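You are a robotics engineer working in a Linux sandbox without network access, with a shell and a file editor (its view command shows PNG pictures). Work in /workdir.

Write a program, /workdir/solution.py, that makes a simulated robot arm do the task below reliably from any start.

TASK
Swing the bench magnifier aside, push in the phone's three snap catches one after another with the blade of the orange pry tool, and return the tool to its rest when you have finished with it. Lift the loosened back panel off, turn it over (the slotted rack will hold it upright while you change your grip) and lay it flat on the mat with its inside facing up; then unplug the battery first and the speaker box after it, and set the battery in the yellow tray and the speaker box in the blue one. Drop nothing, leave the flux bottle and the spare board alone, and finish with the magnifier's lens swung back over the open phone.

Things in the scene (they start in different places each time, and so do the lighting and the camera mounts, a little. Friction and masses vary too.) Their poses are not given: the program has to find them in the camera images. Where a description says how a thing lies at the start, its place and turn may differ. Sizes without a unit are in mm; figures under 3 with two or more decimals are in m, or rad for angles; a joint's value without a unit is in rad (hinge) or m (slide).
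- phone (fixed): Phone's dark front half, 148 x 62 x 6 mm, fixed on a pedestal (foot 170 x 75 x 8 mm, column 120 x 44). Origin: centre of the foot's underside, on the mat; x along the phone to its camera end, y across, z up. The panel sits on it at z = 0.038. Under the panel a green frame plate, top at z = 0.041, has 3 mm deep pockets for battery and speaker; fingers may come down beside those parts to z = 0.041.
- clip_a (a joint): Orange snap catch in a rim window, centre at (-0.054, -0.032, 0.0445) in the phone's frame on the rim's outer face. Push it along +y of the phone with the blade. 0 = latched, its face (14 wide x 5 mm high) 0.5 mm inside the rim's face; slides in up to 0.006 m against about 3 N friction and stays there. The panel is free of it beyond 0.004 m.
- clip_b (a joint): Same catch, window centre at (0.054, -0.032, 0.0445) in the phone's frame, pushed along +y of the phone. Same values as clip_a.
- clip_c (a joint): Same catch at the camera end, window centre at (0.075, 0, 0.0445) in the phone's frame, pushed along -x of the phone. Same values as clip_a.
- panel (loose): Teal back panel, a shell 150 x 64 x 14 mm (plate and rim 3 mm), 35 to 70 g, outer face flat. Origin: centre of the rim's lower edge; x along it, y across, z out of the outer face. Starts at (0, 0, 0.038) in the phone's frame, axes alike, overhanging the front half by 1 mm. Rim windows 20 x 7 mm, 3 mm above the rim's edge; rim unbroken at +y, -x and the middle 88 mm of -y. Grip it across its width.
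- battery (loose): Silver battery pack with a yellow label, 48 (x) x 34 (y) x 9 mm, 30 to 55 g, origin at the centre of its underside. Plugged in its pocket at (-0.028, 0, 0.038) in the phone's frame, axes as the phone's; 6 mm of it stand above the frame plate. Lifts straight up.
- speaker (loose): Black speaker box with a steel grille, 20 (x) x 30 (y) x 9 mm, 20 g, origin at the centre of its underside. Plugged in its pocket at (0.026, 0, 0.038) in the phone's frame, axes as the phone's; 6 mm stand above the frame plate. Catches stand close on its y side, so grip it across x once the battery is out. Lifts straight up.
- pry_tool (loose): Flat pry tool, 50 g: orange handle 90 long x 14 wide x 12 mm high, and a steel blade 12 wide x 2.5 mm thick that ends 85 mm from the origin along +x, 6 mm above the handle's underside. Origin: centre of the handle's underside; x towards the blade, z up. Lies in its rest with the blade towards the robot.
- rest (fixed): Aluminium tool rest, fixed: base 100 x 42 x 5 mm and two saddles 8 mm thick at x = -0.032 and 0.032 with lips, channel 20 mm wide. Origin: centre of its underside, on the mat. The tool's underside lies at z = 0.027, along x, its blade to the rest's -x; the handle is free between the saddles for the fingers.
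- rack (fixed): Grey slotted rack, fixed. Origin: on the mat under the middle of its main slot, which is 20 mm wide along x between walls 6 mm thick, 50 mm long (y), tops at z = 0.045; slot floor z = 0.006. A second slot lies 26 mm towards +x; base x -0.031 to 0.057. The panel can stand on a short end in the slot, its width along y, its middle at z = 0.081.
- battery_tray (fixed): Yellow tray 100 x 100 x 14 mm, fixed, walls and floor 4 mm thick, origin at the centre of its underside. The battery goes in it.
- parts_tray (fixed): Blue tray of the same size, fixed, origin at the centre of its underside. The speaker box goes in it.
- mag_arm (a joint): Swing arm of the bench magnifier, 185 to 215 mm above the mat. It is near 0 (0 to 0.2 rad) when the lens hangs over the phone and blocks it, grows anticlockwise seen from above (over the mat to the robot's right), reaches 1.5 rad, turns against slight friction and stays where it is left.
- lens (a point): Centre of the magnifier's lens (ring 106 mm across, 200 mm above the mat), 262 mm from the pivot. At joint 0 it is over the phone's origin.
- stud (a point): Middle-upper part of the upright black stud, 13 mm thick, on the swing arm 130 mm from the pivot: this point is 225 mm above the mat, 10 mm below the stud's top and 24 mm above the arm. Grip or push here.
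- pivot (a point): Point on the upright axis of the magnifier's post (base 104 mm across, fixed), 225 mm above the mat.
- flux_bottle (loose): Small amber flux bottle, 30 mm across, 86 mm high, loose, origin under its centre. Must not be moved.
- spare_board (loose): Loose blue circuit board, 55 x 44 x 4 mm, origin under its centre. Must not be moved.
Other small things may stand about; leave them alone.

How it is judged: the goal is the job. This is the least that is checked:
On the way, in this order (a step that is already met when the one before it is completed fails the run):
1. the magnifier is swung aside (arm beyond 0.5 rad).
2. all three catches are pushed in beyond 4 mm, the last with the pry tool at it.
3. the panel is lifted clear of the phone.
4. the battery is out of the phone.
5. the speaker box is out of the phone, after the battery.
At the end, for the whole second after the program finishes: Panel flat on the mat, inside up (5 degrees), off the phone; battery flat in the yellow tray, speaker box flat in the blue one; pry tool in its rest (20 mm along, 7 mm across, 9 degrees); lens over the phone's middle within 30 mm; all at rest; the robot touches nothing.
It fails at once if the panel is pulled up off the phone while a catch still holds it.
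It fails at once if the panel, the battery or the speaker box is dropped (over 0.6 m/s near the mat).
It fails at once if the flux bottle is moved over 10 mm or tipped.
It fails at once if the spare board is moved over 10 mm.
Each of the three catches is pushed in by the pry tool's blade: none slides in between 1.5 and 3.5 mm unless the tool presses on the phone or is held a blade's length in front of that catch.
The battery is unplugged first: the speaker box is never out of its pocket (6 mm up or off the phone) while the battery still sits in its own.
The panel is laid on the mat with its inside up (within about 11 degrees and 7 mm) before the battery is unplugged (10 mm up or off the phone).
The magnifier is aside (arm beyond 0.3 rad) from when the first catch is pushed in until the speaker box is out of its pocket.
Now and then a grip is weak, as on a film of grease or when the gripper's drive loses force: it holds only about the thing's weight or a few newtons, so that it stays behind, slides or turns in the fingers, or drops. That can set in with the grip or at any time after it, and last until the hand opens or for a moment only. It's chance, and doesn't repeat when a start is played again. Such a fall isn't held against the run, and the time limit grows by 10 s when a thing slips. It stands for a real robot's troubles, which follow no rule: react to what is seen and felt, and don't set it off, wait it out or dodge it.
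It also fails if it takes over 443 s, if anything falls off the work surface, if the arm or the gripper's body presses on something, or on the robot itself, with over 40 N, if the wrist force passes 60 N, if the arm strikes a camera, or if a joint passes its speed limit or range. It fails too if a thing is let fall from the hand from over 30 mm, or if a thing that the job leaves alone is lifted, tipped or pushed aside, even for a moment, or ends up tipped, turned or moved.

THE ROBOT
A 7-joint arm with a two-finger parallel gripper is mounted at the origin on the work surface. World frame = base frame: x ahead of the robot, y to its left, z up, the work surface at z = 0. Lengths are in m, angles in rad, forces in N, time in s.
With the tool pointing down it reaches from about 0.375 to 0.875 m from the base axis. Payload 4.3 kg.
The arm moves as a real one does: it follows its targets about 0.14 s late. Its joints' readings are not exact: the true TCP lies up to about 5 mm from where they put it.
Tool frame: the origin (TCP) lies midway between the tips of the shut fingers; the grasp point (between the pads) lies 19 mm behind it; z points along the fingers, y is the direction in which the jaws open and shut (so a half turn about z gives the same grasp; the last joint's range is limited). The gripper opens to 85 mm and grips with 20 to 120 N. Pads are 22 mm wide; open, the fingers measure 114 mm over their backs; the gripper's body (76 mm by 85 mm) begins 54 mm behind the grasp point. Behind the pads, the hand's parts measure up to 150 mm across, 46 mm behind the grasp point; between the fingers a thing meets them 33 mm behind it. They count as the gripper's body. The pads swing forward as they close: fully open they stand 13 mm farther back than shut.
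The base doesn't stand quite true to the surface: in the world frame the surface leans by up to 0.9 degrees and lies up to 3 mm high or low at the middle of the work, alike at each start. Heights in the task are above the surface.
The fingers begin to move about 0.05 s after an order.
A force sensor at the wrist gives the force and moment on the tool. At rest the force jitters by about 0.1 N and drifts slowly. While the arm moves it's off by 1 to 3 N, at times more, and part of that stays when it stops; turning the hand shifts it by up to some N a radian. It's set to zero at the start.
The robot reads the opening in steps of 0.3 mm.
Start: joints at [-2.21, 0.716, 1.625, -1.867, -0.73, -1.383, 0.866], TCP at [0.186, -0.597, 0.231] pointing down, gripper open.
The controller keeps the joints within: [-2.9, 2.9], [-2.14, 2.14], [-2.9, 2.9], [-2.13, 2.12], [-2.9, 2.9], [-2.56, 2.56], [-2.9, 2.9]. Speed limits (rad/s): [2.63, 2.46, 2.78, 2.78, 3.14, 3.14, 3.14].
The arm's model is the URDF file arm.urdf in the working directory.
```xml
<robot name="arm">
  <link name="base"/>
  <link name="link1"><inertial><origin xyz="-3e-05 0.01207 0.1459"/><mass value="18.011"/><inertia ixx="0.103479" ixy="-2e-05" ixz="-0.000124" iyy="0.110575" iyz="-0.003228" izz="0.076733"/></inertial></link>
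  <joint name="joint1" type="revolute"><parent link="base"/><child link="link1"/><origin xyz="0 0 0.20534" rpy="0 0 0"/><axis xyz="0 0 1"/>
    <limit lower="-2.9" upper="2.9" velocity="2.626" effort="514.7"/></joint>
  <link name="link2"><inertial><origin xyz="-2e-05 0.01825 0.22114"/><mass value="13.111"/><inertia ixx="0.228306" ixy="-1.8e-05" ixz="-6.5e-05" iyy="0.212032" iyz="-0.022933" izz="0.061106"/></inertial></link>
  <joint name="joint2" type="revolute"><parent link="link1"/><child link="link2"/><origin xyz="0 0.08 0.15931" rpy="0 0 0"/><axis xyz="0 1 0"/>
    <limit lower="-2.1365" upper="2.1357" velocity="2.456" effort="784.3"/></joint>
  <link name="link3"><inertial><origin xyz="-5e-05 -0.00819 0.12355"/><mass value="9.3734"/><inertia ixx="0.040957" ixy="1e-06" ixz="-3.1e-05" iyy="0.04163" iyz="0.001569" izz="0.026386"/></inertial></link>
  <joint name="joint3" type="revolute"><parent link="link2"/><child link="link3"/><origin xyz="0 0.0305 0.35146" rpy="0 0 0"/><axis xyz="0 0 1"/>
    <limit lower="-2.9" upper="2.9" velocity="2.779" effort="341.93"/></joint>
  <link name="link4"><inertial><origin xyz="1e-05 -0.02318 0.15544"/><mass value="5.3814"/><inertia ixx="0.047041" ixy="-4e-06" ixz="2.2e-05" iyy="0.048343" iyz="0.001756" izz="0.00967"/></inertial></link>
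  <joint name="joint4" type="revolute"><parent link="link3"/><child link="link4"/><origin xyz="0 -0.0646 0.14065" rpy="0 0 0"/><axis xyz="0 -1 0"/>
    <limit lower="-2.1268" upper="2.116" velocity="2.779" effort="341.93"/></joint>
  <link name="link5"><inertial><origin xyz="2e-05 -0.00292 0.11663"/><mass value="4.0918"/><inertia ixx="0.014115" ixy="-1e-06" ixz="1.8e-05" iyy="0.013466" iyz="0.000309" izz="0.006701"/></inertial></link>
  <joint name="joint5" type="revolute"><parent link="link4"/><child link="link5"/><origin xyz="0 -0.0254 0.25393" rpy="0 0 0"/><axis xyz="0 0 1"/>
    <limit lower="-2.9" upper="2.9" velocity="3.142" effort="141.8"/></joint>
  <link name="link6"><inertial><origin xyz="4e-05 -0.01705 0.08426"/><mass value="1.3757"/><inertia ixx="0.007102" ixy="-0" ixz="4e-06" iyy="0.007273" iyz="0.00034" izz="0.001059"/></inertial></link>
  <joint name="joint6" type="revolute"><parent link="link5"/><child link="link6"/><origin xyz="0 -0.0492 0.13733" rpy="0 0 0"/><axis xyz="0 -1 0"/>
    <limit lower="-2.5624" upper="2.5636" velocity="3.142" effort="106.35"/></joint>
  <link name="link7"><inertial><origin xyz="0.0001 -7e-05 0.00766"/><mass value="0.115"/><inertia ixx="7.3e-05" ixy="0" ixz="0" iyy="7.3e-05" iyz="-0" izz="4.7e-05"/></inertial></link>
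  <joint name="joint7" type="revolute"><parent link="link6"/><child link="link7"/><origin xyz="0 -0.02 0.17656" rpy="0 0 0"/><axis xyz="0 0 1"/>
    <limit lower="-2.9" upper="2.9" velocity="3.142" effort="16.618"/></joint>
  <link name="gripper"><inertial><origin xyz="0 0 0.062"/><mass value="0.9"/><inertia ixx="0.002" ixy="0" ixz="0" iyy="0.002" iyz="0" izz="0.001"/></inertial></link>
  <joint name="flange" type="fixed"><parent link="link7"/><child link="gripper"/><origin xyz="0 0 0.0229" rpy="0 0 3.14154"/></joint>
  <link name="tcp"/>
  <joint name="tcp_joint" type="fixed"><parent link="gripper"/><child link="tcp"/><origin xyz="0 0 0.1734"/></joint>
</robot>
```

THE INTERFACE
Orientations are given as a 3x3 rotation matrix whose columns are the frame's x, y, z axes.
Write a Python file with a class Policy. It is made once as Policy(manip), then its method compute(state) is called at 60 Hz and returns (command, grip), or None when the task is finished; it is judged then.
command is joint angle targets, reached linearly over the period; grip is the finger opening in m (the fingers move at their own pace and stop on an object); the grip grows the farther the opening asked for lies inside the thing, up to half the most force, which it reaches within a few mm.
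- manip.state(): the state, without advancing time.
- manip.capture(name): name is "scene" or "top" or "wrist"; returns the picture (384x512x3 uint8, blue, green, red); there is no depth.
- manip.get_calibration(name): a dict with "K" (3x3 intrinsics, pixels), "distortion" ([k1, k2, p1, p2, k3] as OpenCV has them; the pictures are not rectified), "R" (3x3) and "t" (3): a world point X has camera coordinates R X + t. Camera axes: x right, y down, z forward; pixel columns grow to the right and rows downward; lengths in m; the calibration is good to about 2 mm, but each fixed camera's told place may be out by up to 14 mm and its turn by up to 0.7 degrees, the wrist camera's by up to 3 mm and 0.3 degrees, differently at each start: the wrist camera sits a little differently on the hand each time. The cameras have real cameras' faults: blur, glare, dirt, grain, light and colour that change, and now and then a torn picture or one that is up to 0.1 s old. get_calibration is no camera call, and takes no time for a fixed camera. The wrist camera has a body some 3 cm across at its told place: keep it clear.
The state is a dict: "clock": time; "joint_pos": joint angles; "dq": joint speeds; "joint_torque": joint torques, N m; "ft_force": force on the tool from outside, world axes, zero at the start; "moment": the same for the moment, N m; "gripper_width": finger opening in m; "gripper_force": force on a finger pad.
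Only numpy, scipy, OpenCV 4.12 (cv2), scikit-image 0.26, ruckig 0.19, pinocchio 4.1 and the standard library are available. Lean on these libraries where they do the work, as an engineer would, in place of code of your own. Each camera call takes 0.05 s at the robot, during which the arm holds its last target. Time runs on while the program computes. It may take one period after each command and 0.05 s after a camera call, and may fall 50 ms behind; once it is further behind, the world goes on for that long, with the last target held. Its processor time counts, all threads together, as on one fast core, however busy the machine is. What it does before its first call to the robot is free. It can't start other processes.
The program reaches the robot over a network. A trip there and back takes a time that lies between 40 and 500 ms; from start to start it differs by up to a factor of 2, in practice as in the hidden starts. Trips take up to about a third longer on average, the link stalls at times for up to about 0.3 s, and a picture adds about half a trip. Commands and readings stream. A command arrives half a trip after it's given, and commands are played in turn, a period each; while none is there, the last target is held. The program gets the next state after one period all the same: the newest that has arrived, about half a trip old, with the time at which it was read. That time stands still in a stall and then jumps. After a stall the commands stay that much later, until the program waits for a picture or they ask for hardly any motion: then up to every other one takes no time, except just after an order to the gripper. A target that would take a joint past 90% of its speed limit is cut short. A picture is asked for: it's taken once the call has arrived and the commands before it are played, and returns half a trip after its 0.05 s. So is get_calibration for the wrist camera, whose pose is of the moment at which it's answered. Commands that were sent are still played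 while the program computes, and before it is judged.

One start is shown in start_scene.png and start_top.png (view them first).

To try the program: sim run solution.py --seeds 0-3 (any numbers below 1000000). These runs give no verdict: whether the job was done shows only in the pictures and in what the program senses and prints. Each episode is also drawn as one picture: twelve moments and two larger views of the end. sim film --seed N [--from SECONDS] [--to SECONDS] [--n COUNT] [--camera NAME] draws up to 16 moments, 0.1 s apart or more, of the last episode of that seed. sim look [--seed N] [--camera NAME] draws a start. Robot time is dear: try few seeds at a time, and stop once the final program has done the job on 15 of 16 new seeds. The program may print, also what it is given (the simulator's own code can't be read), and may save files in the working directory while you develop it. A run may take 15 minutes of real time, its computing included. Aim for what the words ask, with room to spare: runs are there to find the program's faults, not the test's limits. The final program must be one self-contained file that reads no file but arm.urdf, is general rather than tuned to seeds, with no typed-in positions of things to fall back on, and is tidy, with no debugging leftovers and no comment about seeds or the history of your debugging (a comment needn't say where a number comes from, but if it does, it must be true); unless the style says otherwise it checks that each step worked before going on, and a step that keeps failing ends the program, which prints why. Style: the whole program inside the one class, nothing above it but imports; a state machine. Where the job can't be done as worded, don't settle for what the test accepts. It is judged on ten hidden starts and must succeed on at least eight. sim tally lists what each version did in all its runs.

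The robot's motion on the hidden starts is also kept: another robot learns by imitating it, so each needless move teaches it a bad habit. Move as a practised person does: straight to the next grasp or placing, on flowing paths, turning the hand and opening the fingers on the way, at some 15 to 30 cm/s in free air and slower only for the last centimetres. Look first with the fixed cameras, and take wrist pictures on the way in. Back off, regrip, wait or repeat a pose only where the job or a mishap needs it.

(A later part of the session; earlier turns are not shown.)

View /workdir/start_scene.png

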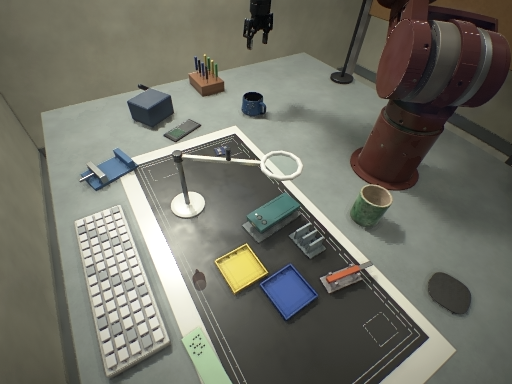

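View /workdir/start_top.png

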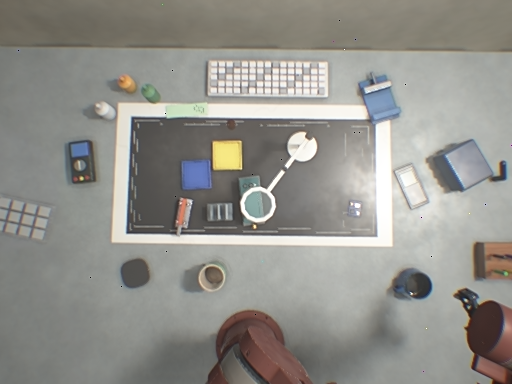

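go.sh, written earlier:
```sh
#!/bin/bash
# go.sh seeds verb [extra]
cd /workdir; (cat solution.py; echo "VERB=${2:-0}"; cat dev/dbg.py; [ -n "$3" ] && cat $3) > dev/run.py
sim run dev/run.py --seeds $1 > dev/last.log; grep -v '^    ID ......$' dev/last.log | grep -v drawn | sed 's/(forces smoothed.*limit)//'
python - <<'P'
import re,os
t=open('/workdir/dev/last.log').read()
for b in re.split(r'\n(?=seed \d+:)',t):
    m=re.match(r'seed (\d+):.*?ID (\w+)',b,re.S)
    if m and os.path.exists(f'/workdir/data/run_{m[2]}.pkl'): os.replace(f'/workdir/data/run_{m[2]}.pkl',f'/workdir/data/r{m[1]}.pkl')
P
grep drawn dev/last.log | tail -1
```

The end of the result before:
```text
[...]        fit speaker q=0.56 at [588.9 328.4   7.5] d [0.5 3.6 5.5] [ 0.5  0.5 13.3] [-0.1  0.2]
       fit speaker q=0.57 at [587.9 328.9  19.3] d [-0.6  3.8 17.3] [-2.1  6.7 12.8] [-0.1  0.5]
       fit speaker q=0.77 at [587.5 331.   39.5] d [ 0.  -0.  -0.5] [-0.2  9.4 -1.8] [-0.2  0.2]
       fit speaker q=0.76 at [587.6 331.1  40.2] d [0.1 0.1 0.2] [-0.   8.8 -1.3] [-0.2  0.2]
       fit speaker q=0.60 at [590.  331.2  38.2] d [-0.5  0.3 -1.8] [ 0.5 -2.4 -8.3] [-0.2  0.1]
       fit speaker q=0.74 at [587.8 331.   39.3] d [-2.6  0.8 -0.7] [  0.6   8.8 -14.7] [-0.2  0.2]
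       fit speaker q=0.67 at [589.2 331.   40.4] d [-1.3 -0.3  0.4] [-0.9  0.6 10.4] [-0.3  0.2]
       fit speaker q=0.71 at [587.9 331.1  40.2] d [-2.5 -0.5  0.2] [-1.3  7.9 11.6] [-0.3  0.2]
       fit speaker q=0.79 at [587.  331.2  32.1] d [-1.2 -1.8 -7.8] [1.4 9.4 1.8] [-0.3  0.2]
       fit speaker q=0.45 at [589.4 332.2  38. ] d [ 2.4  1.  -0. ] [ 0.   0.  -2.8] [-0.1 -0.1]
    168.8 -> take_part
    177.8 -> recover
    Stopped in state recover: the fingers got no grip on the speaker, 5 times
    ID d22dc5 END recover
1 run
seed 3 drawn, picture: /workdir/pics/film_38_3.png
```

```bash
cd /workdir && cat -n solution.py | sed -n 1,520p
```

```bash
cd /workdir && cat dev/dbg.py dev/off.py dev/go.sh; ls dev data | head -100; wc solution.py
```

```text
     1	import cv2
     2	import numpy as np
     3	import pinocchio as pin
     4	from scipy.spatial.transform import Rotation
     5	
     6	
     7	class Policy:
     8	    """Opens a phone and sorts its parts.
     9	
    10	    A state machine: each state is a generator method that yields once per control period and
    11	    returns the name of the next state. The job runs through
    12	
    13	        survey, swing_aside, take_tool, sight_phone, push_catch (three times), return_tool,
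    14	        sight_rack, take_panel, rack_panel, regrip_panel, lay_panel,
    15	        take_part and tray_part (twice), swing_back, withdraw
    16	
    17	    and a mishap leads to recover and search, which rejoin it where the things' places require.
    18	
    19	    Poses are 4x4 matrices in the base frame, with z = 0 on the mat. A "way" is a waypoint of the
    20	    hand: x, y, z, heading (the side that the wrist camera is on), tilt (of the hand towards that
    21	    side), roll, and the angle of joint 3.
    22	    """
    23	
    24	    class GiveUp(Exception):
    25	        """The job can't go on."""
    26	
    27	    class Mishap(Exception):
    28	        """The hand bumped into something or lost its grip."""
    29	
    30	    # The arm.
    31	    PERIOD = 1 / 60
    32	    JOINT_RANGE = np.array([2.9, 2.14, 2.9, 2.12, 2.9, 2.56, 2.9])
    33	    JOINT_SPEED = np.array([2.63, 2.46, 2.78, 2.78, 3.14, 3.14, 3.14])
    34	    SOLVED = [0, 1, 3, 4, 5, 6]
    35	    ELBOW = -1.0  # joint 3: with the elbow out to the left the hand reaches the mat's near edge
    36	    SURFACE = 0.0026  # how high the surface lies by the joint readings, measured by touch
    37	    FAST, NEAR, FINE = 0.28, 0.12, 0.035  # m/s
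    38	    TURN = 1.5  # rad/s
    39	    BUMP = 28.0  # N
    40	    OPEN = 0.085
    41	    SQUEEZE = 0.0014  # about 25 N; a harder grip drives the pads forward on to the thing's support
    42	    FLEX = 0.0004  # how far that grip carries the pads forward
    43	    GAP = 0.0005  # a thing is let go this far above its place, as the arm is very stiff
    44	
    45	    # The cameras. Colours are weights of blue, green and red that make a thing stand out.
    46	    WHITE, DARK = (0.2, 0.6, 0.2), (-0.2, -0.6, -0.2)
    47	    TEAL, ORANGE = (0.4, 0.6, -1.0), (-0.7, -0.3, 1.0)
    48	    YELLOW, BLUE = (-1.0, 0.5, 0.5), (1.0, -0.3, -0.7)
    49	    FRINGE = (0.0068, 0.0, -0.0052)  # the wrist lens's colour fringing, as a scale per channel
    50	    CELL = 0.003  # grid of the plan views made from the fixed cameras
    51	    REACHES = (6, 4, 3, 2.5, 2.5)  # pixels within which a fit looks for edges, round by round
    52	    LEVEL = (0.02, 0.02, 0.0003, 0.001, 0.001, 0.2)  # freedom of a thing that stands level
    53	    LOOSE = (0.02, 0.02, 0.015, 0.15, 0.15, 0.2)  # and of one that has fallen
    54	    # Edges of one half of the open hand as the wrist camera sees them (tool frame, mm).
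    55	    HAND_EDGES = np.array([
    56	        [8.6, 8.9, -72.3, 8.8, 18.1, -72.6], [18.2, 20.0, -86.0, 17.2, 30.1, -73.5],
    57	        [-10.8, 42.7, -35.1, -10.4, 42.7, -15.4], [-8.3, 42.7, -14.7, 6.0, 42.6, -14.6],
    58	        [9.4, 44.1, -15.9, 9.7, 49.3, -16.1], [6.6, 55.6, -23.6, 7.3, 55.4, -42.0],
    59	        [10.1, 74.4, -70.0, 10.1, 71.6, -91.4]]).reshape(-1, 2, 3) / 1000
    60	
    61	    # The job.
    62	    CATCHES = ((-0.054, -0.032, np.pi / 2), (0.054, -0.032, np.pi / 2), (0.075, 0.0, np.pi))
    63	    CATCH_HEIGHT, CATCH_STOP = 0.0445, 0.0065
    64	    BLADE_TIP = (0.085, 0.0, 0.006)
    65	    STUD_RADIUS, ASIDE = 0.13, 1.38
    66	    SEATS = {"panel": 0.0, "battery": -0.028, "speaker": 0.026}  # x on the phone
    67	    TRAYS = {"battery": "yellow tray", "speaker": "blue tray"}
    68	    SIZES = {"tool": (0.09, 0.014, 0.012), "panel": (0.15, 0.064, 0.014),
    69	             "battery": (0.048, 0.034, 0.009), "speaker": (0.02, 0.03, 0.009)}
    70	    TRIES = 5
    71	
    72	    def __init__(self, manip):
    73	        cv2.setNumThreads(1)
    74	        self.manip = manip
    75	        self.model = pin.buildModelFromUrdf("arm.urdf")
    76	        self.data = self.model.createData()
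    77	        self.tcp = self.model.getFrameId("tcp")
    78	        self.grid_x = np.arange(0.25, 0.93, self.CELL, dtype=np.float32)
    79	        self.grid_y = np.arange(-0.57, 0.6, self.CELL, dtype=np.float32)
    80	        self.linear = np.float32(255 * (np.arange(256) / 255) ** 2.2)
    81	        self.shapes = self.make_shapes()
    82	        self.solids = self.make_solids()
    83	        self.stencils = self.make_stencils()
    84	
    85	        self.poses = {}  # where each thing is
    86	        self.surveyed = {}  # where the fixed cameras put it
    87	        self.sighted = {}  # by how much the wrist camera found that wrong
    88	        self.tool_home = None
    89	        self.catches_left = list(self.CATCHES)
    90	        self.parts_left = list(self.TRAYS)
    91	        self.wanted = None  # the thing being worked on
    92	        self.sure = True  # whether its height is known well enough to move without feeling
    93	        self.held = None  # the thing in the fingers
    94	        self.in_hand = None  # its pose in the tool frame
    95	        self.opening = self.OPEN
    96	        self.leaving = []  # legs that take the hand clear of where it is
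    97	        self.failures = {}
    98	        self.enter("survey")
    99	
   100	    def compute(self, state):
   101	        self.state = state
   102	        while self.state_name != "done":
   103	            try:
   104	                next(self.steps)
   105	                return self.q, self.opening
   106	            except StopIteration as finished:
   107	                self.enter(finished.value)
   108	            except self.Mishap as mishap:
   109	                self.mishap, self.interrupted = str(mishap), self.state_name
   110	                self.enter("recover")
   111	            except self.GiveUp as reason:
   112	                print(f"Stopped in state {self.state_name}: {reason}")
   113	                break
   114	        return None
   115	
   116	    def enter(self, name):
   117	        self.state_name = name
   118	        if name != "done":
   119	            self.steps = getattr(self, name)()
   120	
   121	    def failed(self, what):
   122	        """Counts a failed step; one that keeps failing ends the program."""
   123	        self.failures[what] = self.failures.get(what, 0) + 1
   124	        if self.failures[what] >= self.TRIES:
   125	            raise self.GiveUp(f"{what}, {self.TRIES} times")
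   126	        print(f"{self.state['clock']:.1f} s: {what}")
   127	
   128	    # ------------------------------------------------------------------ states
   129	
   130	    def survey(self):
   131	        """Finds everything with the fixed cameras and calibrates the wrist camera's mount."""
   132	        self.q = np.array(self.state["joint_pos"])
   133	        self.at = self.way(self.hand_pose(self.q))
   134	        self.at[6] = self.q[2]
   135	        self.wrist = self.manip.get_calibration("wrist")
   136	        told = np.eye(4)
   137	        told[:3, :3], told[:3, 3] = self.wrist["R"], self.wrist["t"]
   138	        self.mount = np.linalg.inv(told @ self.frame(z=self.SURFACE) @ self.hand_pose(self.q))
   139	        self.cameras = {name: self.manip.get_calibration(name) for name in ("top", "scene")}
   140	        while not self.find_layout({name: self.manip.capture(name) for name in self.cameras}):
   141	            self.failed("the fixed cameras don't show all the things")
   142	            yield
   143	        while not self.calibrate_mount(self.manip.capture("wrist")):
   144	            self.failed("the wrist camera doesn't show the fingers")
   145	            yield
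   146	        return "swing_aside"
   147	
   148	    def swing_aside(self):
   149	        arrived = yield from self.swing(self.ASIDE)
   150	        return "take_tool" if arrived else "swing_aside"
   151	
   152	    def take_tool(self):
   153	        """Grips the pry tool, with its tail towards the wrist camera."""
   154	        if self.tool_home is None:
   155	            hover = self.poses["tool"] @ self.frame(0.02, 0, 0.07, np.pi) @ self.hand()
   156	            yield from self.travel(hover, opening=0.04)
   157	            yield from self.sight("tool", span=0.02, turn=0.15)
   158	            self.tool_home = self.poses["rest"] = self.poses["tool"]
   159	        ready = self.in_place("tool")
   160	        yield from self.pick("tool")
   161	        return "sight_phone" if ready else "return_tool"
   162	
   163	    def sight_phone(self):
   164	        """Measures the phone, and checks the tool in the hand, on the way to the catches."""
   165	        yield from self.travel(self.poses["phone"] @ self.frame(0, 0.075, 0.1, -np.pi / 2) @ self.hand())
   166	        view = yield from self.sight("phone", span=0.014, turn=0.3)
   167	        self.check_held(view)
   168	        return "push_catch" if self.sure else "return_tool"
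   169	
   170	    def push_catch(self):
   171	        """Pushes the next catch in until its stop is felt."""
   172	        x, y, direction = self.catches_left[0]
   173	        miss = f"catch {len(self.CATCHES) - len(self.catches_left) + 1} didn't go in"
   174	        aim = (0, 0, 0.0015, -0.0015, 0)[self.failures.get(miss, 0)]
   175	        window = self.poses["phone"] @ self.frame(x, y, self.CATCH_HEIGHT + aim, direction)
   176	        tip = self.in_hand @ self.frame(*self.BLADE_TIP)
   177	        at_rim, inward = self.way(window @ np.linalg.inv(tip)), np.r_[window[:3, 0], np.zeros(4)]
   178	        standoff = at_rim - 0.016 * inward
   179	        drop = 0.0 if abs(self.wrap(standoff[3] - self.at[3])) < 0.1 and self.at[2] < 0.06 else 0.02
   180	        yield from self.travel(self.pose(standoff), (at_rim - 0.003 * inward, self.FINE), drop=drop)
   181	        depth = yield from self.press(at_rim, inward)
   182	        self.leaving = [(standoff, self.NEAR / 2)]
   183	        if depth is None or depth < self.CATCH_STOP - 0.0015:
   184	            self.failed(miss)
   185	            return "return_tool"
   186	        self.catches_left.pop(0)
   187	        return "push_catch" if self.catches_left else "return_tool"
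   188	
   189	    def return_tool(self):
   190	        """Lays the tool in its rest: when it's finished with, or to take a fresh grip."""
   191	        yield from self.carry(self.tool_home, 0.035)
   192	        yield from self.set_down(self.tool_home, 0.04)
   193	        if not self.sure or self.catches_left:
   194	            return "search"
   195	        return "sight_rack"
   196	
   197	    def sight_rack(self):
   198	        self.wanted = None
   199	        x, y = self.poses["rack"][:2, 3]
   200	        aside = np.clip((self.at[1] + self.poses["phone"][1, 3]) / 2 - y, -0.04, 0.04)
   201	        yield from self.travel(self.frame(x - 0.05, y + aside, 0.11) @ self.hand(), opening=self.OPEN)
   202	        yield from self.sight("rack", span=0.012, turn=0.15)
   203	        return "take_panel"
   204	
   205	    def take_panel(self):
   206	        """Grips the panel across its width, with the hand tilted for the turn to come."""
   207	        self.wanted = "panel"
   208	        grasp, from_inside = self.plan_panel_grasp()
   209	        yield from self.approach(grasp, self.OPEN, 0.09 if self.standing(self.poses["panel"]) else 0.035)
   210	        yield from self.grip("panel", self.SIZES["panel"][1])
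   211	        return "lay_panel" if from_inside else "rack_panel"
   212	
   213	    def rack_panel(self):
   214	        """Stands the panel in the rack and measures how it leans there."""
   215	        options = self.slots(self.in_hand)
   216	        if options:
   217	            yield from self.carry(options[0][1], 0.065)
   218	        if not self.sure:
   219	            options = self.slots(self.in_hand)
   220	        if not options:
   221	            self.failed("the panel is held so that it can't go in the rack")
   222	            return "lay_panel"
   223	        yield from self.set_down(options[0][1], self.OPEN, entry=0.047)
   224	        view = yield from self.look()
   225	        if self.measure_standing(view):
   226	            return "regrip_panel"
   227	        self.failed("the panel isn't standing in the rack")
   228	        return "search"
   229	
   230	    def regrip_panel(self):
   231	        """Swings the open hand over the standing panel and grips it from its inner side."""
   232	        start, end = self.at, self.way(self.panel_grasp(self.poses["panel"], self.at[3], np.pi / 4))
   233	        arc = [start + s * (end - start) + 0.05 * np.sin(np.pi * s) ** 0.7 * np.eye(7)[2] for s in np.arange(1, 8) / 8]
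   234	        self.leaving = []
   235	        yield from self.move(*[(way, self.NEAR) for way in arc], (end, self.NEAR / 2))
   236	        yield from self.grip("panel", self.SIZES["panel"][1])
   237	        return "lay_panel"
   238	
   239	    def lay_panel(self):
   240	        """Lays the panel on the mat, on the face that is turned away from the hand."""
   241	        spot = self.plan_laying()
   242	        yield from self.carry(spot, 0.04)
   243	        if not self.sure and not self.room_to_lay(spot, 0.008):
   244	            spot = self.plan_laying()
   245	            yield from self.carry(spot, 0.04)
   246	        yield from self.set_down(spot, 0.08)
   247	        view = yield from self.look()
   248	        pose, quality = self.fit(self.shapes["panel"], self.poses["panel"], view, self.LEVEL)
   249	        if quality > 0.6 and self.inside_up(pose, view):
   250	            self.poses["panel"] = pose
   251	        return "take_part" if quality > 0.6 and self.in_place("panel") else "search"
   252	
   253	    def take_part(self):
   254	        yield from self.pick(self.parts_left[0])
   255	        return "tray_part"
   256	
   257	    def tray_part(self):
   258	        name = self.parts_left[0]
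   259	        tray = self.TRAYS[name]
   260	        quarters = sorted(np.arange(4) * np.pi / 2, key=lambda a: abs(self.wrap(
   261	            self.yaw(self.poses[tray]) + a - self.yaw(self.pose(self.at) @ self.in_hand))))
   262	        offsets = [self.frame(z=0.004, yaw=a) for a in quarters]
   263	        offset = next((o for o in offsets if self.reachable(self.poses[tray] @ o @ np.linalg.inv(self.in_hand))), offsets[0])
   264	        view = yield from self.carry(self.poses[tray] @ offset, 0.035)
   265	        self.locate(tray, view, span=0.012, turn=0.12)
   266	        yield from self.set_down(self.poses[tray] @ offset, self.opening + 0.012)
   267	        if not self.sure:
   268	            return "search"
   269	        return self.next_part()
   270	
   271	    def next_part(self):
   272	        self.parts_left.pop(0)
   273	        return "take_part" if self.parts_left else "swing_back"
   274	
   275	    def swing_back(self):
   276	        self.wanted = None
   277	        arrived = yield from self.swing(0.0)
   278	        return "withdraw" if arrived else "swing_back"
   279	
   280	    def withdraw(self):
   281	        yield from self.move(*self.leaving)
   282	        yield from self.settle()
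   283	        return "done"
   284	
   285	    def recover(self):
   286	        """After a mishap: goes on if the thing is still in the hand, else looks for it."""
   287	        self.failed(self.mishap)
   288	        yield from self.settle()
   289	        self.leaving = self.rise(0.03)
   290	        if self.held and not self.empty_handed():
   291	            self.sure = False
   292	            return "return_tool" if self.held == "tool" else self.interrupted
   293	        if self.held:
   294	            self.held, self.opening = None, min(self.opening + 0.02, self.OPEN)
   295	        return "search" if self.wanted else self.interrupted
   296	
   297	    def search(self):
   298	        """Finds the wanted thing with the wrist camera and picks the job up from where it lies."""
   299	        name = self.wanted
   300	        tall = name == "panel" and self.standing(self.poses[name])
   301	        if tall and self.at[2] < 0.18:
   302	            self.leaving = self.rise(0.18 - self.at[2])
   303	        for offset in ((0, 0), (0, 0.13), (0, -0.13), (0.11, 0), (-0.11, 0)):
   304	            view = yield from self.look_at(self.poses[name][:2, 3] + offset, 0.2 if tall else 0.15)
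   305	            pose = self.find(name, view)
   306	            if pose is not None:
   307	                self.poses[name] = pose
   308	                if not self.standing(pose):
   309	                    view = yield from self.look_at(pose[:2, 3], max(pose[2, 3] + 0.06, 0.11 if name == "panel" else 0.08))
   310	                if self.measure_found(name, view):
   311	                    break
   312	        else:
   313	            raise self.GiveUp(f"the {name} can't be found")
   314	        if name == "tool":
   315	            return "sight_rack" if self.in_place(name) and not self.catches_left else "take_tool"
   316	        if name == "panel":
   317	            return "take_part" if self.in_place(name) else "take_panel"
   318	        return self.next_part() if self.in_place(name) else "take_part"
   319	
   320	    # ------------------------------------------------------------------ actions
   321	
   322	    def swing(self, angle):
   323	        """Turns the magnifier to a joint angle, its stud loose between the fingers; True if it got there."""
   324	        def at_stud(direction, z):
   325	            pivot = self.poses["magnifier"][:2, 3]
   326	            return self.frame(*pivot, z, direction) @ self.frame(self.STUD_RADIUS, yaw=np.pi) @ self.hand()
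   327	
   328	        yield from self.travel(at_stud(self.yaw(self.poses["magnifier"]), 0.275), opening=0.05)
   329	        view = yield from self.sight("magnifier", span=0.026, turn=0.05)
   330	        if "phone" not in self.sighted:
   331	            self.locate("phone", view, span=0.012, turn=0.3)
   332	        start = self.yaw(self.poses["magnifier"])
   333	        x, y = self.poses["phone"][:2, 3] - self.poses["magnifier"][:2, 3]
   334	        end = start + self.wrap(np.arctan2(y, x) + angle - start)
   335	        yield from self.move((at_stud(start, 0.25), self.NEAR), (at_stud(start, 0.215), self.NEAR),
   336	                             opening=(0.8, 0.0155), blend=0.3)
   337	        yield from self.wait(0.2)
   338	        yield from self.move(*[(at_stud(a, 0.215), 0.15) for a in np.linspace(start, end, 15)[1:]], blend=0.6)
   339	        yield from self.wait(0.15)
   340	        self.opening, self.leaving = 0.05, self.rise(0.045)
   341	        self.poses["magnifier"] = self.frame(*self.poses["magnifier"][:3, 3], end)
   342	        yield from self.sight("magnifier", span=0.002, turn=0.08)
   343	        if abs(self.wrap(self.yaw(self.poses["magnifier"]) - end)) < 0.06:
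   344	            return True
   345	        self.failed("the magnifier didn't go where it was swung")
   346	        return False
   347	
   348	    def press(self, at_rim, inward):
   349	        """Feeds the blade in, slowly near the catch's stop; the depth at which it's stopped, or None."""
   350	        sent, rest = (self.at - at_rim) @ inward, -self.state["ft_force"] @ inward[:3]
   351	        while sent < self.CATCH_STOP + 0.003:
   352	            sent += (0.009 if sent < self.CATCH_STOP - 0.0003 else 0.0018) * self.PERIOD
   353	            yield from self.step_to(at_rim + sent * inward)
   354	            depth = (self.hand_pose(self.state["joint_pos"])[:3, 3] - at_rim[:3]) @ inward[:3]
   355	            force = -self.state["ft_force"] @ inward[:3]
   356	            if depth < -0.002:
   357	                rest += 0.2 * (force - rest)
   358	            elif force - rest > 6:
   359	                yield from self.step_to(at_rim + (depth - 0.0005) * inward)
   360	                return depth
   361	        return None
   362	
   363	    def pick(self, name):
   364	        self.wanted = name
   365	        grasp, width = self.plan_grasp(name)
   366	        yield from self.approach(grasp, width + (0.02 if name == "tool" else 0.012), 0.03)
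   367	        yield from self.grip(name, width)
   368	
   369	    def approach(self, grasp, opening, height):
   370	        """Comes down on a grasp from a height above it."""
   371	        yield from self.travel(self.frame(z=height) @ grasp, *self.descent(grasp), opening=opening)
   372	        if not self.sure:
   373	            yield from self.feel_down(0.005, 0.0015)
   374	
   375	    def grip(self, name, width):
   376	        """Closes the fingers on a thing until they hold it."""
   377	        self.opening = width - self.SQUEEZE
   378	        for _ in range(5):
   379	            still, last = 0, self.state["clock"]
   380	            while still < 0.15 and self.state["gripper_force"] < 15:
   381	                yield
   382	                if self.state["gripper_width"] < self.opening + self.SQUEEZE + 0.0006:
   383	                    still += self.state["clock"] - last
   384	                else:
   385	                    still += (self.state["clock"] - last) / 15
   386	                last = self.state["clock"]
   387	            if self.state["gripper_force"] > 12:
   388	                break
   389	            self.opening -= 0.0008
   390	            yield from self.wait(0.4)
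   391	        else:
   392	            self.opening = min(width + 0.014, self.OPEN)
   393	            raise self.Mishap(f"the fingers got no grip on the {name}")
   394	        self.held, self.picked_from = name, self.poses[name]
   395	        self.in_hand = self.frame(z=self.FLEX) @ np.linalg.inv(self.hand_pose(self.state["joint_pos"])) @ self.poses[name]
   396	        self.in_hand[1, 3] -= self.apply(self.in_hand, [0, 0, self.SIZES[name][2] / 2])[1]
   397	        clear = 0.06 if self.standing(self.poses[name]) else 0.03
   398	        self.leaving = self.rise(0.008, self.FINE) + self.rise(clear)
   399	
   400	    def empty_handed(self):
   401	        return self.state["gripper_force"] < 0.6 and self.state["gripper_width"] < self.opening + 0.0005
   402	
   403	    def carry(self, spot, height):
   404	        """Brings the held thing over a spot and checks there that it hasn't slipped."""
   405	        yield from self.travel(self.frame(z=height) @ spot @ np.linalg.inv(self.in_hand))
   406	        view = yield from self.look()
   407	        self.check_held(view)
   408	        return view
   409	
   410	    def set_down(self, spot, opening, entry=0.02):
   411	        """Lowers the held thing on to a spot, lined up with it from the entry height, and lets go."""
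   412	        place = self.frame(z=self.GAP) @ spot @ np.linalg.inv(self.in_hand)
   413	        legs = [(self.frame(z=entry + (0 if self.sure else 0.015)) @ place, self.NEAR * 0.7)]
   414	        yield from self.move(*legs, *self.descent(place), blend=0.4)
   415	        if self.sure:
   416	            yield from self.wait(0.2)
   417	        else:
   418	            yield from self.feel_down(0.01, 0.0003)
   419	        self.poses[self.held], self.held = spot, None
   420	        self.opening += self.SQUEEZE + 0.0006
   421	        yield from self.wait(0.12)
   422	        self.opening, self.leaving = opening, self.rise(0.03)
   423	        yield from self.wait(0.1)
   424	
   425	    def feel_down(self, reach, back):
   426	        """Creeps down by up to reach; on touching, stops that far back."""
   427	        yield from self.settle()
   428	        yield from self.wait(0.2)
   429	        down, rest = -np.eye(7)[2], self.state["ft_force"][2]
   430	        floor = self.at[2] - reach
   431	        while self.at[2] > floor:
   432	            yield from self.step_to(self.at + 0.0013 * self.PERIOD * down)
   433	            if self.state["ft_force"][2] - rest > 2:
   434	                height = self.hand_pose(self.state["joint_pos"])[2, 3]
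   435	                yield from self.step_to(self.at + (self.at[2] - height - back) * down)
   436	                yield from self.wait(0.3)
   437	                return
   438	
   439	    def look(self):
   440	        """A wrist picture, taken once the arm is still."""
   441	        yield from self.settle()
   442	        picture = self.manip.capture("wrist")
   443	        self.state = self.manip.state()
   444	        if self.held and self.empty_handed():
   445	            self.drop_held()
   446	        return self.make_view(picture, self.hand_pose(self.state["joint_pos"]), self.state["gripper_width"])
   447	
   448	    def look_at(self, place, height):
   449	        """A wrist picture from above a place, from whichever side there is room."""
   450	        boxes = self.obstacles()
   451	        for z in (height, 0.27):
   452	            for turn in np.radians([0, -45, 45, -90, 90, -135, 135, 180]):
   453	                hand = self.frame(*place, z, self.at[3] + turn) @ self.frame(-0.055) @ self.hand()
   454	                if self.clearance([self.way(hand)], boxes, self.OPEN).min() > 0.015 and self.reachable(hand):
   455	                    yield from self.travel(hand, opening=self.OPEN)
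   456	                    return (yield from self.look())
   457	        return (yield from self.look())
   458	
   459	    def sight(self, name, span, turn):
   460	        while True:
   461	            view = yield from self.look()
   462	            if self.locate(name, view, span, turn):
   463	                return view
   464	            self.failed(f"the wrist camera doesn't find the {name}")
   465	            span, turn = span + 0.01, turn + 0.1
   466	
   467	    def drop_held(self):
   468	        self.poses[self.held] = self.hand_pose(self.state["joint_pos"]) @ self.in_hand
   469	        raise self.Mishap(f"the {self.held} slipped out of the fingers")
   470	
   471	    # ------------------------------------------------------------------ planning
   472	
   473	    def in_place(self, name):
   474	        """Whether a thing lies where the job wants it in the end."""
   475	        pose = self.poses[name]
   476	        if name == "tool":
   477	            off = np.linalg.inv(self.tool_home) @ pose
   478	            return (abs(off[:3, 3]) < (0.009, 0.004, 0.002)).all() and off[0, 0] > 0.995
   479	        if name == "panel":
   480	            (x0, x1, y0, y1), (x, y, z) = self.mat, pose[:3, 3]
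   481	            return pose[2, 2] < -0.999 and z < 0.016 and x0 + 0.03 < x < x1 - 0.03 and y0 + 0.03 < y < y1 - 0.03
   482	        off = np.linalg.inv(self.poses[self.TRAYS[name]]) @ pose
   483	        return (abs(off[:3, 3]) < (0.04, 0.04, 0.006)).all() and off[2, 2] > 0.998
   484	
   485	    @staticmethod
   486	    def standing(pose):
   487	        return abs(pose[2, 0]) > 0.8
   488	
   489	    def plan_grasp(self, name):
   490	        """A grasp from above on the tool or a part, as deep as there is room for: (pose, width)."""
   491	        length, width, _ = self.SIZES[name]
   492	        across_y, across_x = [(0, width), (np.pi, width)], [(np.pi / 2, length), (-np.pi / 2, length)]
   493	        groups = {"tool": (across_y[1:], across_y[:1]), "battery": (across_y, across_x), "speaker": (across_x, across_y)}
   494	        boxes = self.obstacles(without=name)
   495	        for depth in (-0.002, 0.002, 0.0042, 0.006)[name != "tool":]:
   496	            for group in groups[name]:
   497	                grasps = [(self.poses[name] @ self.frame(0.003 * (name == "tool"), 0, depth - self.setback(w), turn)
   498	                           @ self.hand(), w) for turn, w in group]
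   499	                for grasp, w in sorted(grasps, key=lambda g: abs(self.way(g[0])[3] - self.at[3])):
   500	                    tips = [[x, side * (w / 2 + y), z - self.setback(w)] for x in (-0.011, 0, 0.011)
   501	                            for side in (-1, 1) for y in (0.001, 0.007, 0.014) for z in (0, -0.01)]
   502	                    if (self.distance(self.apply(grasp, tips), boxes).min() > 0.001
   503	                            and self.clearance([self.way(grasp)], boxes).min() > 0 and self.reachable(grasp)):
   504	                        return grasp, w
   505	        raise self.GiveUp(f"there is no room to grip the {name}")
   506	
   507	    def panel_grasp(self, panel, heading, tilt):
   508	        """The hand across the panel's middle, the fingertips 11 mm into its 14 mm thickness."""
   509	        across = panel[:3, 1] * np.sign(panel[:3, 1] @ [np.sin(heading), -np.cos(heading), 0])
   510	        grasp = self.hand(0, np.arctan2(across[0], -across[1]), -np.arcsin(across[2]))
   511	        grasp = grasp @ self.nudge(np.eye(4), [0, 0, 0, 0, -tilt, 0])
   512	        inward = panel[:3, 2] * np.sign(panel[:3, 2] @ grasp[:3, 2])
   513	        corner = 0.011 * abs(grasp[:3, 0] @ inward)
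   514	        tips = self.apply(panel, [0, 0, 0.007]) + (0.004 - corner) * inward
   515	        grasp[:3, 3] = tips + self.setback(self.SIZES["panel"][1]) * grasp[:3, 2]
   516	        return grasp
   517	
   518	    def plan_panel_grasp(self):
   519	        """The roomiest grasp from which the panel can go on: (pose, whether it's from the inner side)."""
   520	        panel, boxes = self.poses["panel"], self.obstacles(without="panel")
```

```text

import pickle, hashlib, time, os, traceback
_P = Policy
class Policy(_P):
    def __init__(s, m):
        s.log=[]; s.pics=[]; s.fits=[]; s.marks=[]; s.fixed=[]; s.state={'clock':0}
        super().__init__(m)
        real=m.capture
        class M:
            def __getattr__(_,k): return getattr(m,k)
            def capture(_,n):
                im=real(n)
                if n!='wrist': s.fixed.append((n,im))
                return im
        s.manip=M()
    def save(s):
        h=hashlib.md5(np.array(s.cameras['top']['t']).tobytes()).hexdigest()[:6]
        pickle.dump(dict(log=np.array(s.log),pics=s.pics,fits=s.fits,marks=s.marks,fixed=s.fixed,cameras=s.cameras,wrist=s.wrist,mount=s.mount,poses=s.poses,surveyed=s.surveyed,mat=getattr(s,'mat',None)),open(f'/workdir/data/run_{h}.pkl','wb'))
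        return h
    def compute(s, st):
        if hasattr(s,'inject'): s.inject(st)
        try: r=super().compute(st)
        except Exception:
            print('ID',s.save()); raise
        if r is None: print('ID',s.save(),'END',s.state_name)
        else:
            if hasattr(s,'tamper'): r=s.tamper(r)
            s.log.append(np.r_[st['clock'],s.hand_pose(s.q)[:3,3],s.hand_pose(st['joint_pos'])[:3,3],st['ft_force'],st['moment'],st['gripper_width'],st['gripper_force'],r[1],s.q])
            if not hasattr(s,'hid'): s.hid=s.save(); print('ID',s.hid)
            if np.linalg.norm(st['ft_force'])>35 and not hasattr(s,'sv'): s.sv=s.save()
        return r
    def enter(s,n):
        s.marks.append((s.state['clock'],n))
        if VERB: print(f"{s.state['clock']:.1f} -> {n}")
        super().enter(n)
    def make_view(s,picture,hand,opening=None):
        s.pics.append(dict(t=s.state['clock'],state=s.state_name,im=picture,hand=hand,opening=opening,poses=dict(s.poses),held=s.held,in_hand=s.in_hand))
        return super().make_view(picture,hand,opening)
    def fit(s,shape,pose,view,sigma,*a,**k):
        p,q=super().fit(shape,pose,view,sigma,*a,**k)
        n=[k for k,v in s.shapes.items() if v[0] is shape[0]] or ['standing'];n=n[0] if n else '?'
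        d=np.linalg.inv(pose)@p
        s.fits.append(dict(pic=len(s.pics)-1,name=n,pose=p,q=q,start=pose,**s.last))
        if VERB: print(f'   fit {n} q={q:.2f} at',(p[:3,3]*1e3).round(1),'d',(d[:3,3]*1e3).round(1),np.degrees(pin.log3(d[:3,:3].copy())).round(1),s.last['swell'].round(1))
        return p,q
import sys,os,pickle,time;os.chdir('/workdir');sys.path[:0]=['/workdir','/workdir/dev']
import numpy as np,cv2
from solution import Policy
from mont import mont
from plot import plot
np.set_printoptions(precision=2,suppress=True,linewidth=170)
def load(s):
    R=pickle.load(open(f'data/r{s}.pkl','rb'));P=Policy(None)
    for k in('cameras','wrist','mount','poses','surveyed','mat'):setattr(P,k,R[k])
    return R,P
def overlay(im,f,sc=1):
    im=cv2.resize(im,None,fx=sc,fy=sc,interpolation=cv2.INTER_CUBIC)
    for F in f:
        for p,g,sh in zip(F['uv'],F['good'],F['shown']):
            if abs(p).max()<2000: cv2.circle(im,tuple(map(int,(p+.5)*sc)),1 if sc>1 else 0,(0,255,0) if g else (0,0,255) if sh else (255,0,255),-1)
    return im
def sheet(s,fn='dev/m.png',sel=None,sc=1,cols=4):
    R,P=load(s);out=[]
    for i,p in enumerate(R['pics']):
        if sel and i not in sel: continue
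        im=overlay(p['im'],[f for f in R['fits'] if f['pic']==i][-3:],sc);cv2.putText(im,f"{i} {p['t']:.1f} {p['state']}",(5,15),0,.5,(0,200,255),1);out.append(im)
    cv2.imwrite(fn,mont(out,cols))
def curves(s,a=0,b=999,fn='dev/p.png'):
    R,P=load(s);L=R['log'];L=L[(L[:,0]>a)&(L[:,0]<b)]
    v=np.linalg.norm(np.diff(L[:,1:4],axis=0,prepend=L[:1,1:4]),axis=1)*60
    plot(L[:,0],[('cmd',L[:,1:4]),('speed',v),('err',np.clip(L[:,4:7]-L[:,1:4],-.004,.004)),('F',L[:,7:10]),('M',L[:,10:13]),('w',L[:,[13,15]]),('gf',L[:,14])],fn,H=200)
#!/bin/bash
# go.sh seeds verb [extra]
cd /workdir; (cat solution.py; echo "VERB=${2:-0}"; cat dev/dbg.py; [ -n "$3" ] && cat $3) > dev/run.py
sim run dev/run.py --seeds $1 > dev/last.log; grep -v '^    ID ......$' dev/last.log | grep -v drawn | sed 's/(forces smoothed.*limit)//'
python - <<'P'
import re,os
t=open('/workdir/dev/last.log').read()
for b in re.split(r'\n(?=seed \d+:)',t):
    m=re.match(r'seed (\d+):.*?ID (\w+)',b,re.S)
    if m and os.path.exists(f'/workdir/data/run_{m[2]}.pkl'): os.replace(f'/workdir/data/run_{m[2]}.pkl',f'/workdir/data/r{m[1]}.pkl')
P
grep drawn dev/last.log | tail -1
data:
e1_0.pkl
e1_3.pkl
e2_0.pkl
e2_1.pkl
e2_2.pkl
e2_3.pkl
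e3_17.pkl
e3_3.pkl
e3_6.pkl
l
r3.pkl
s0.pkl
s1.pkl
s10.pkl
s11.pkl
s12.pkl
s13.pkl
s14.pkl
s15.pkl
s16.pkl
s17.pkl
s18.pkl
s19.pkl
s2.pkl
s20.pkl
s21.pkl
s22.pkl
s23.pkl
s3.pkl
s4.pkl
s5.pkl
s6.pkl
s7.pkl
s8.pkl
s9.pkl
w

dev:
base.py
cap.log
cap.py
dbg.py
e1.py
e2.py
e3.py
feas.py
fx.py
fx2.py
go.sh
half.npy
hand.npy
hand.py
hand2.py
kin.py
last.log
layouts.pkl
m.png
m2.png
mont.py
off.py
p.png
plot.py
run.py
t1.py
t2.py
t3.py
v1.py
vis.py
x1.py
 1272  8110 68860 solution.py
```

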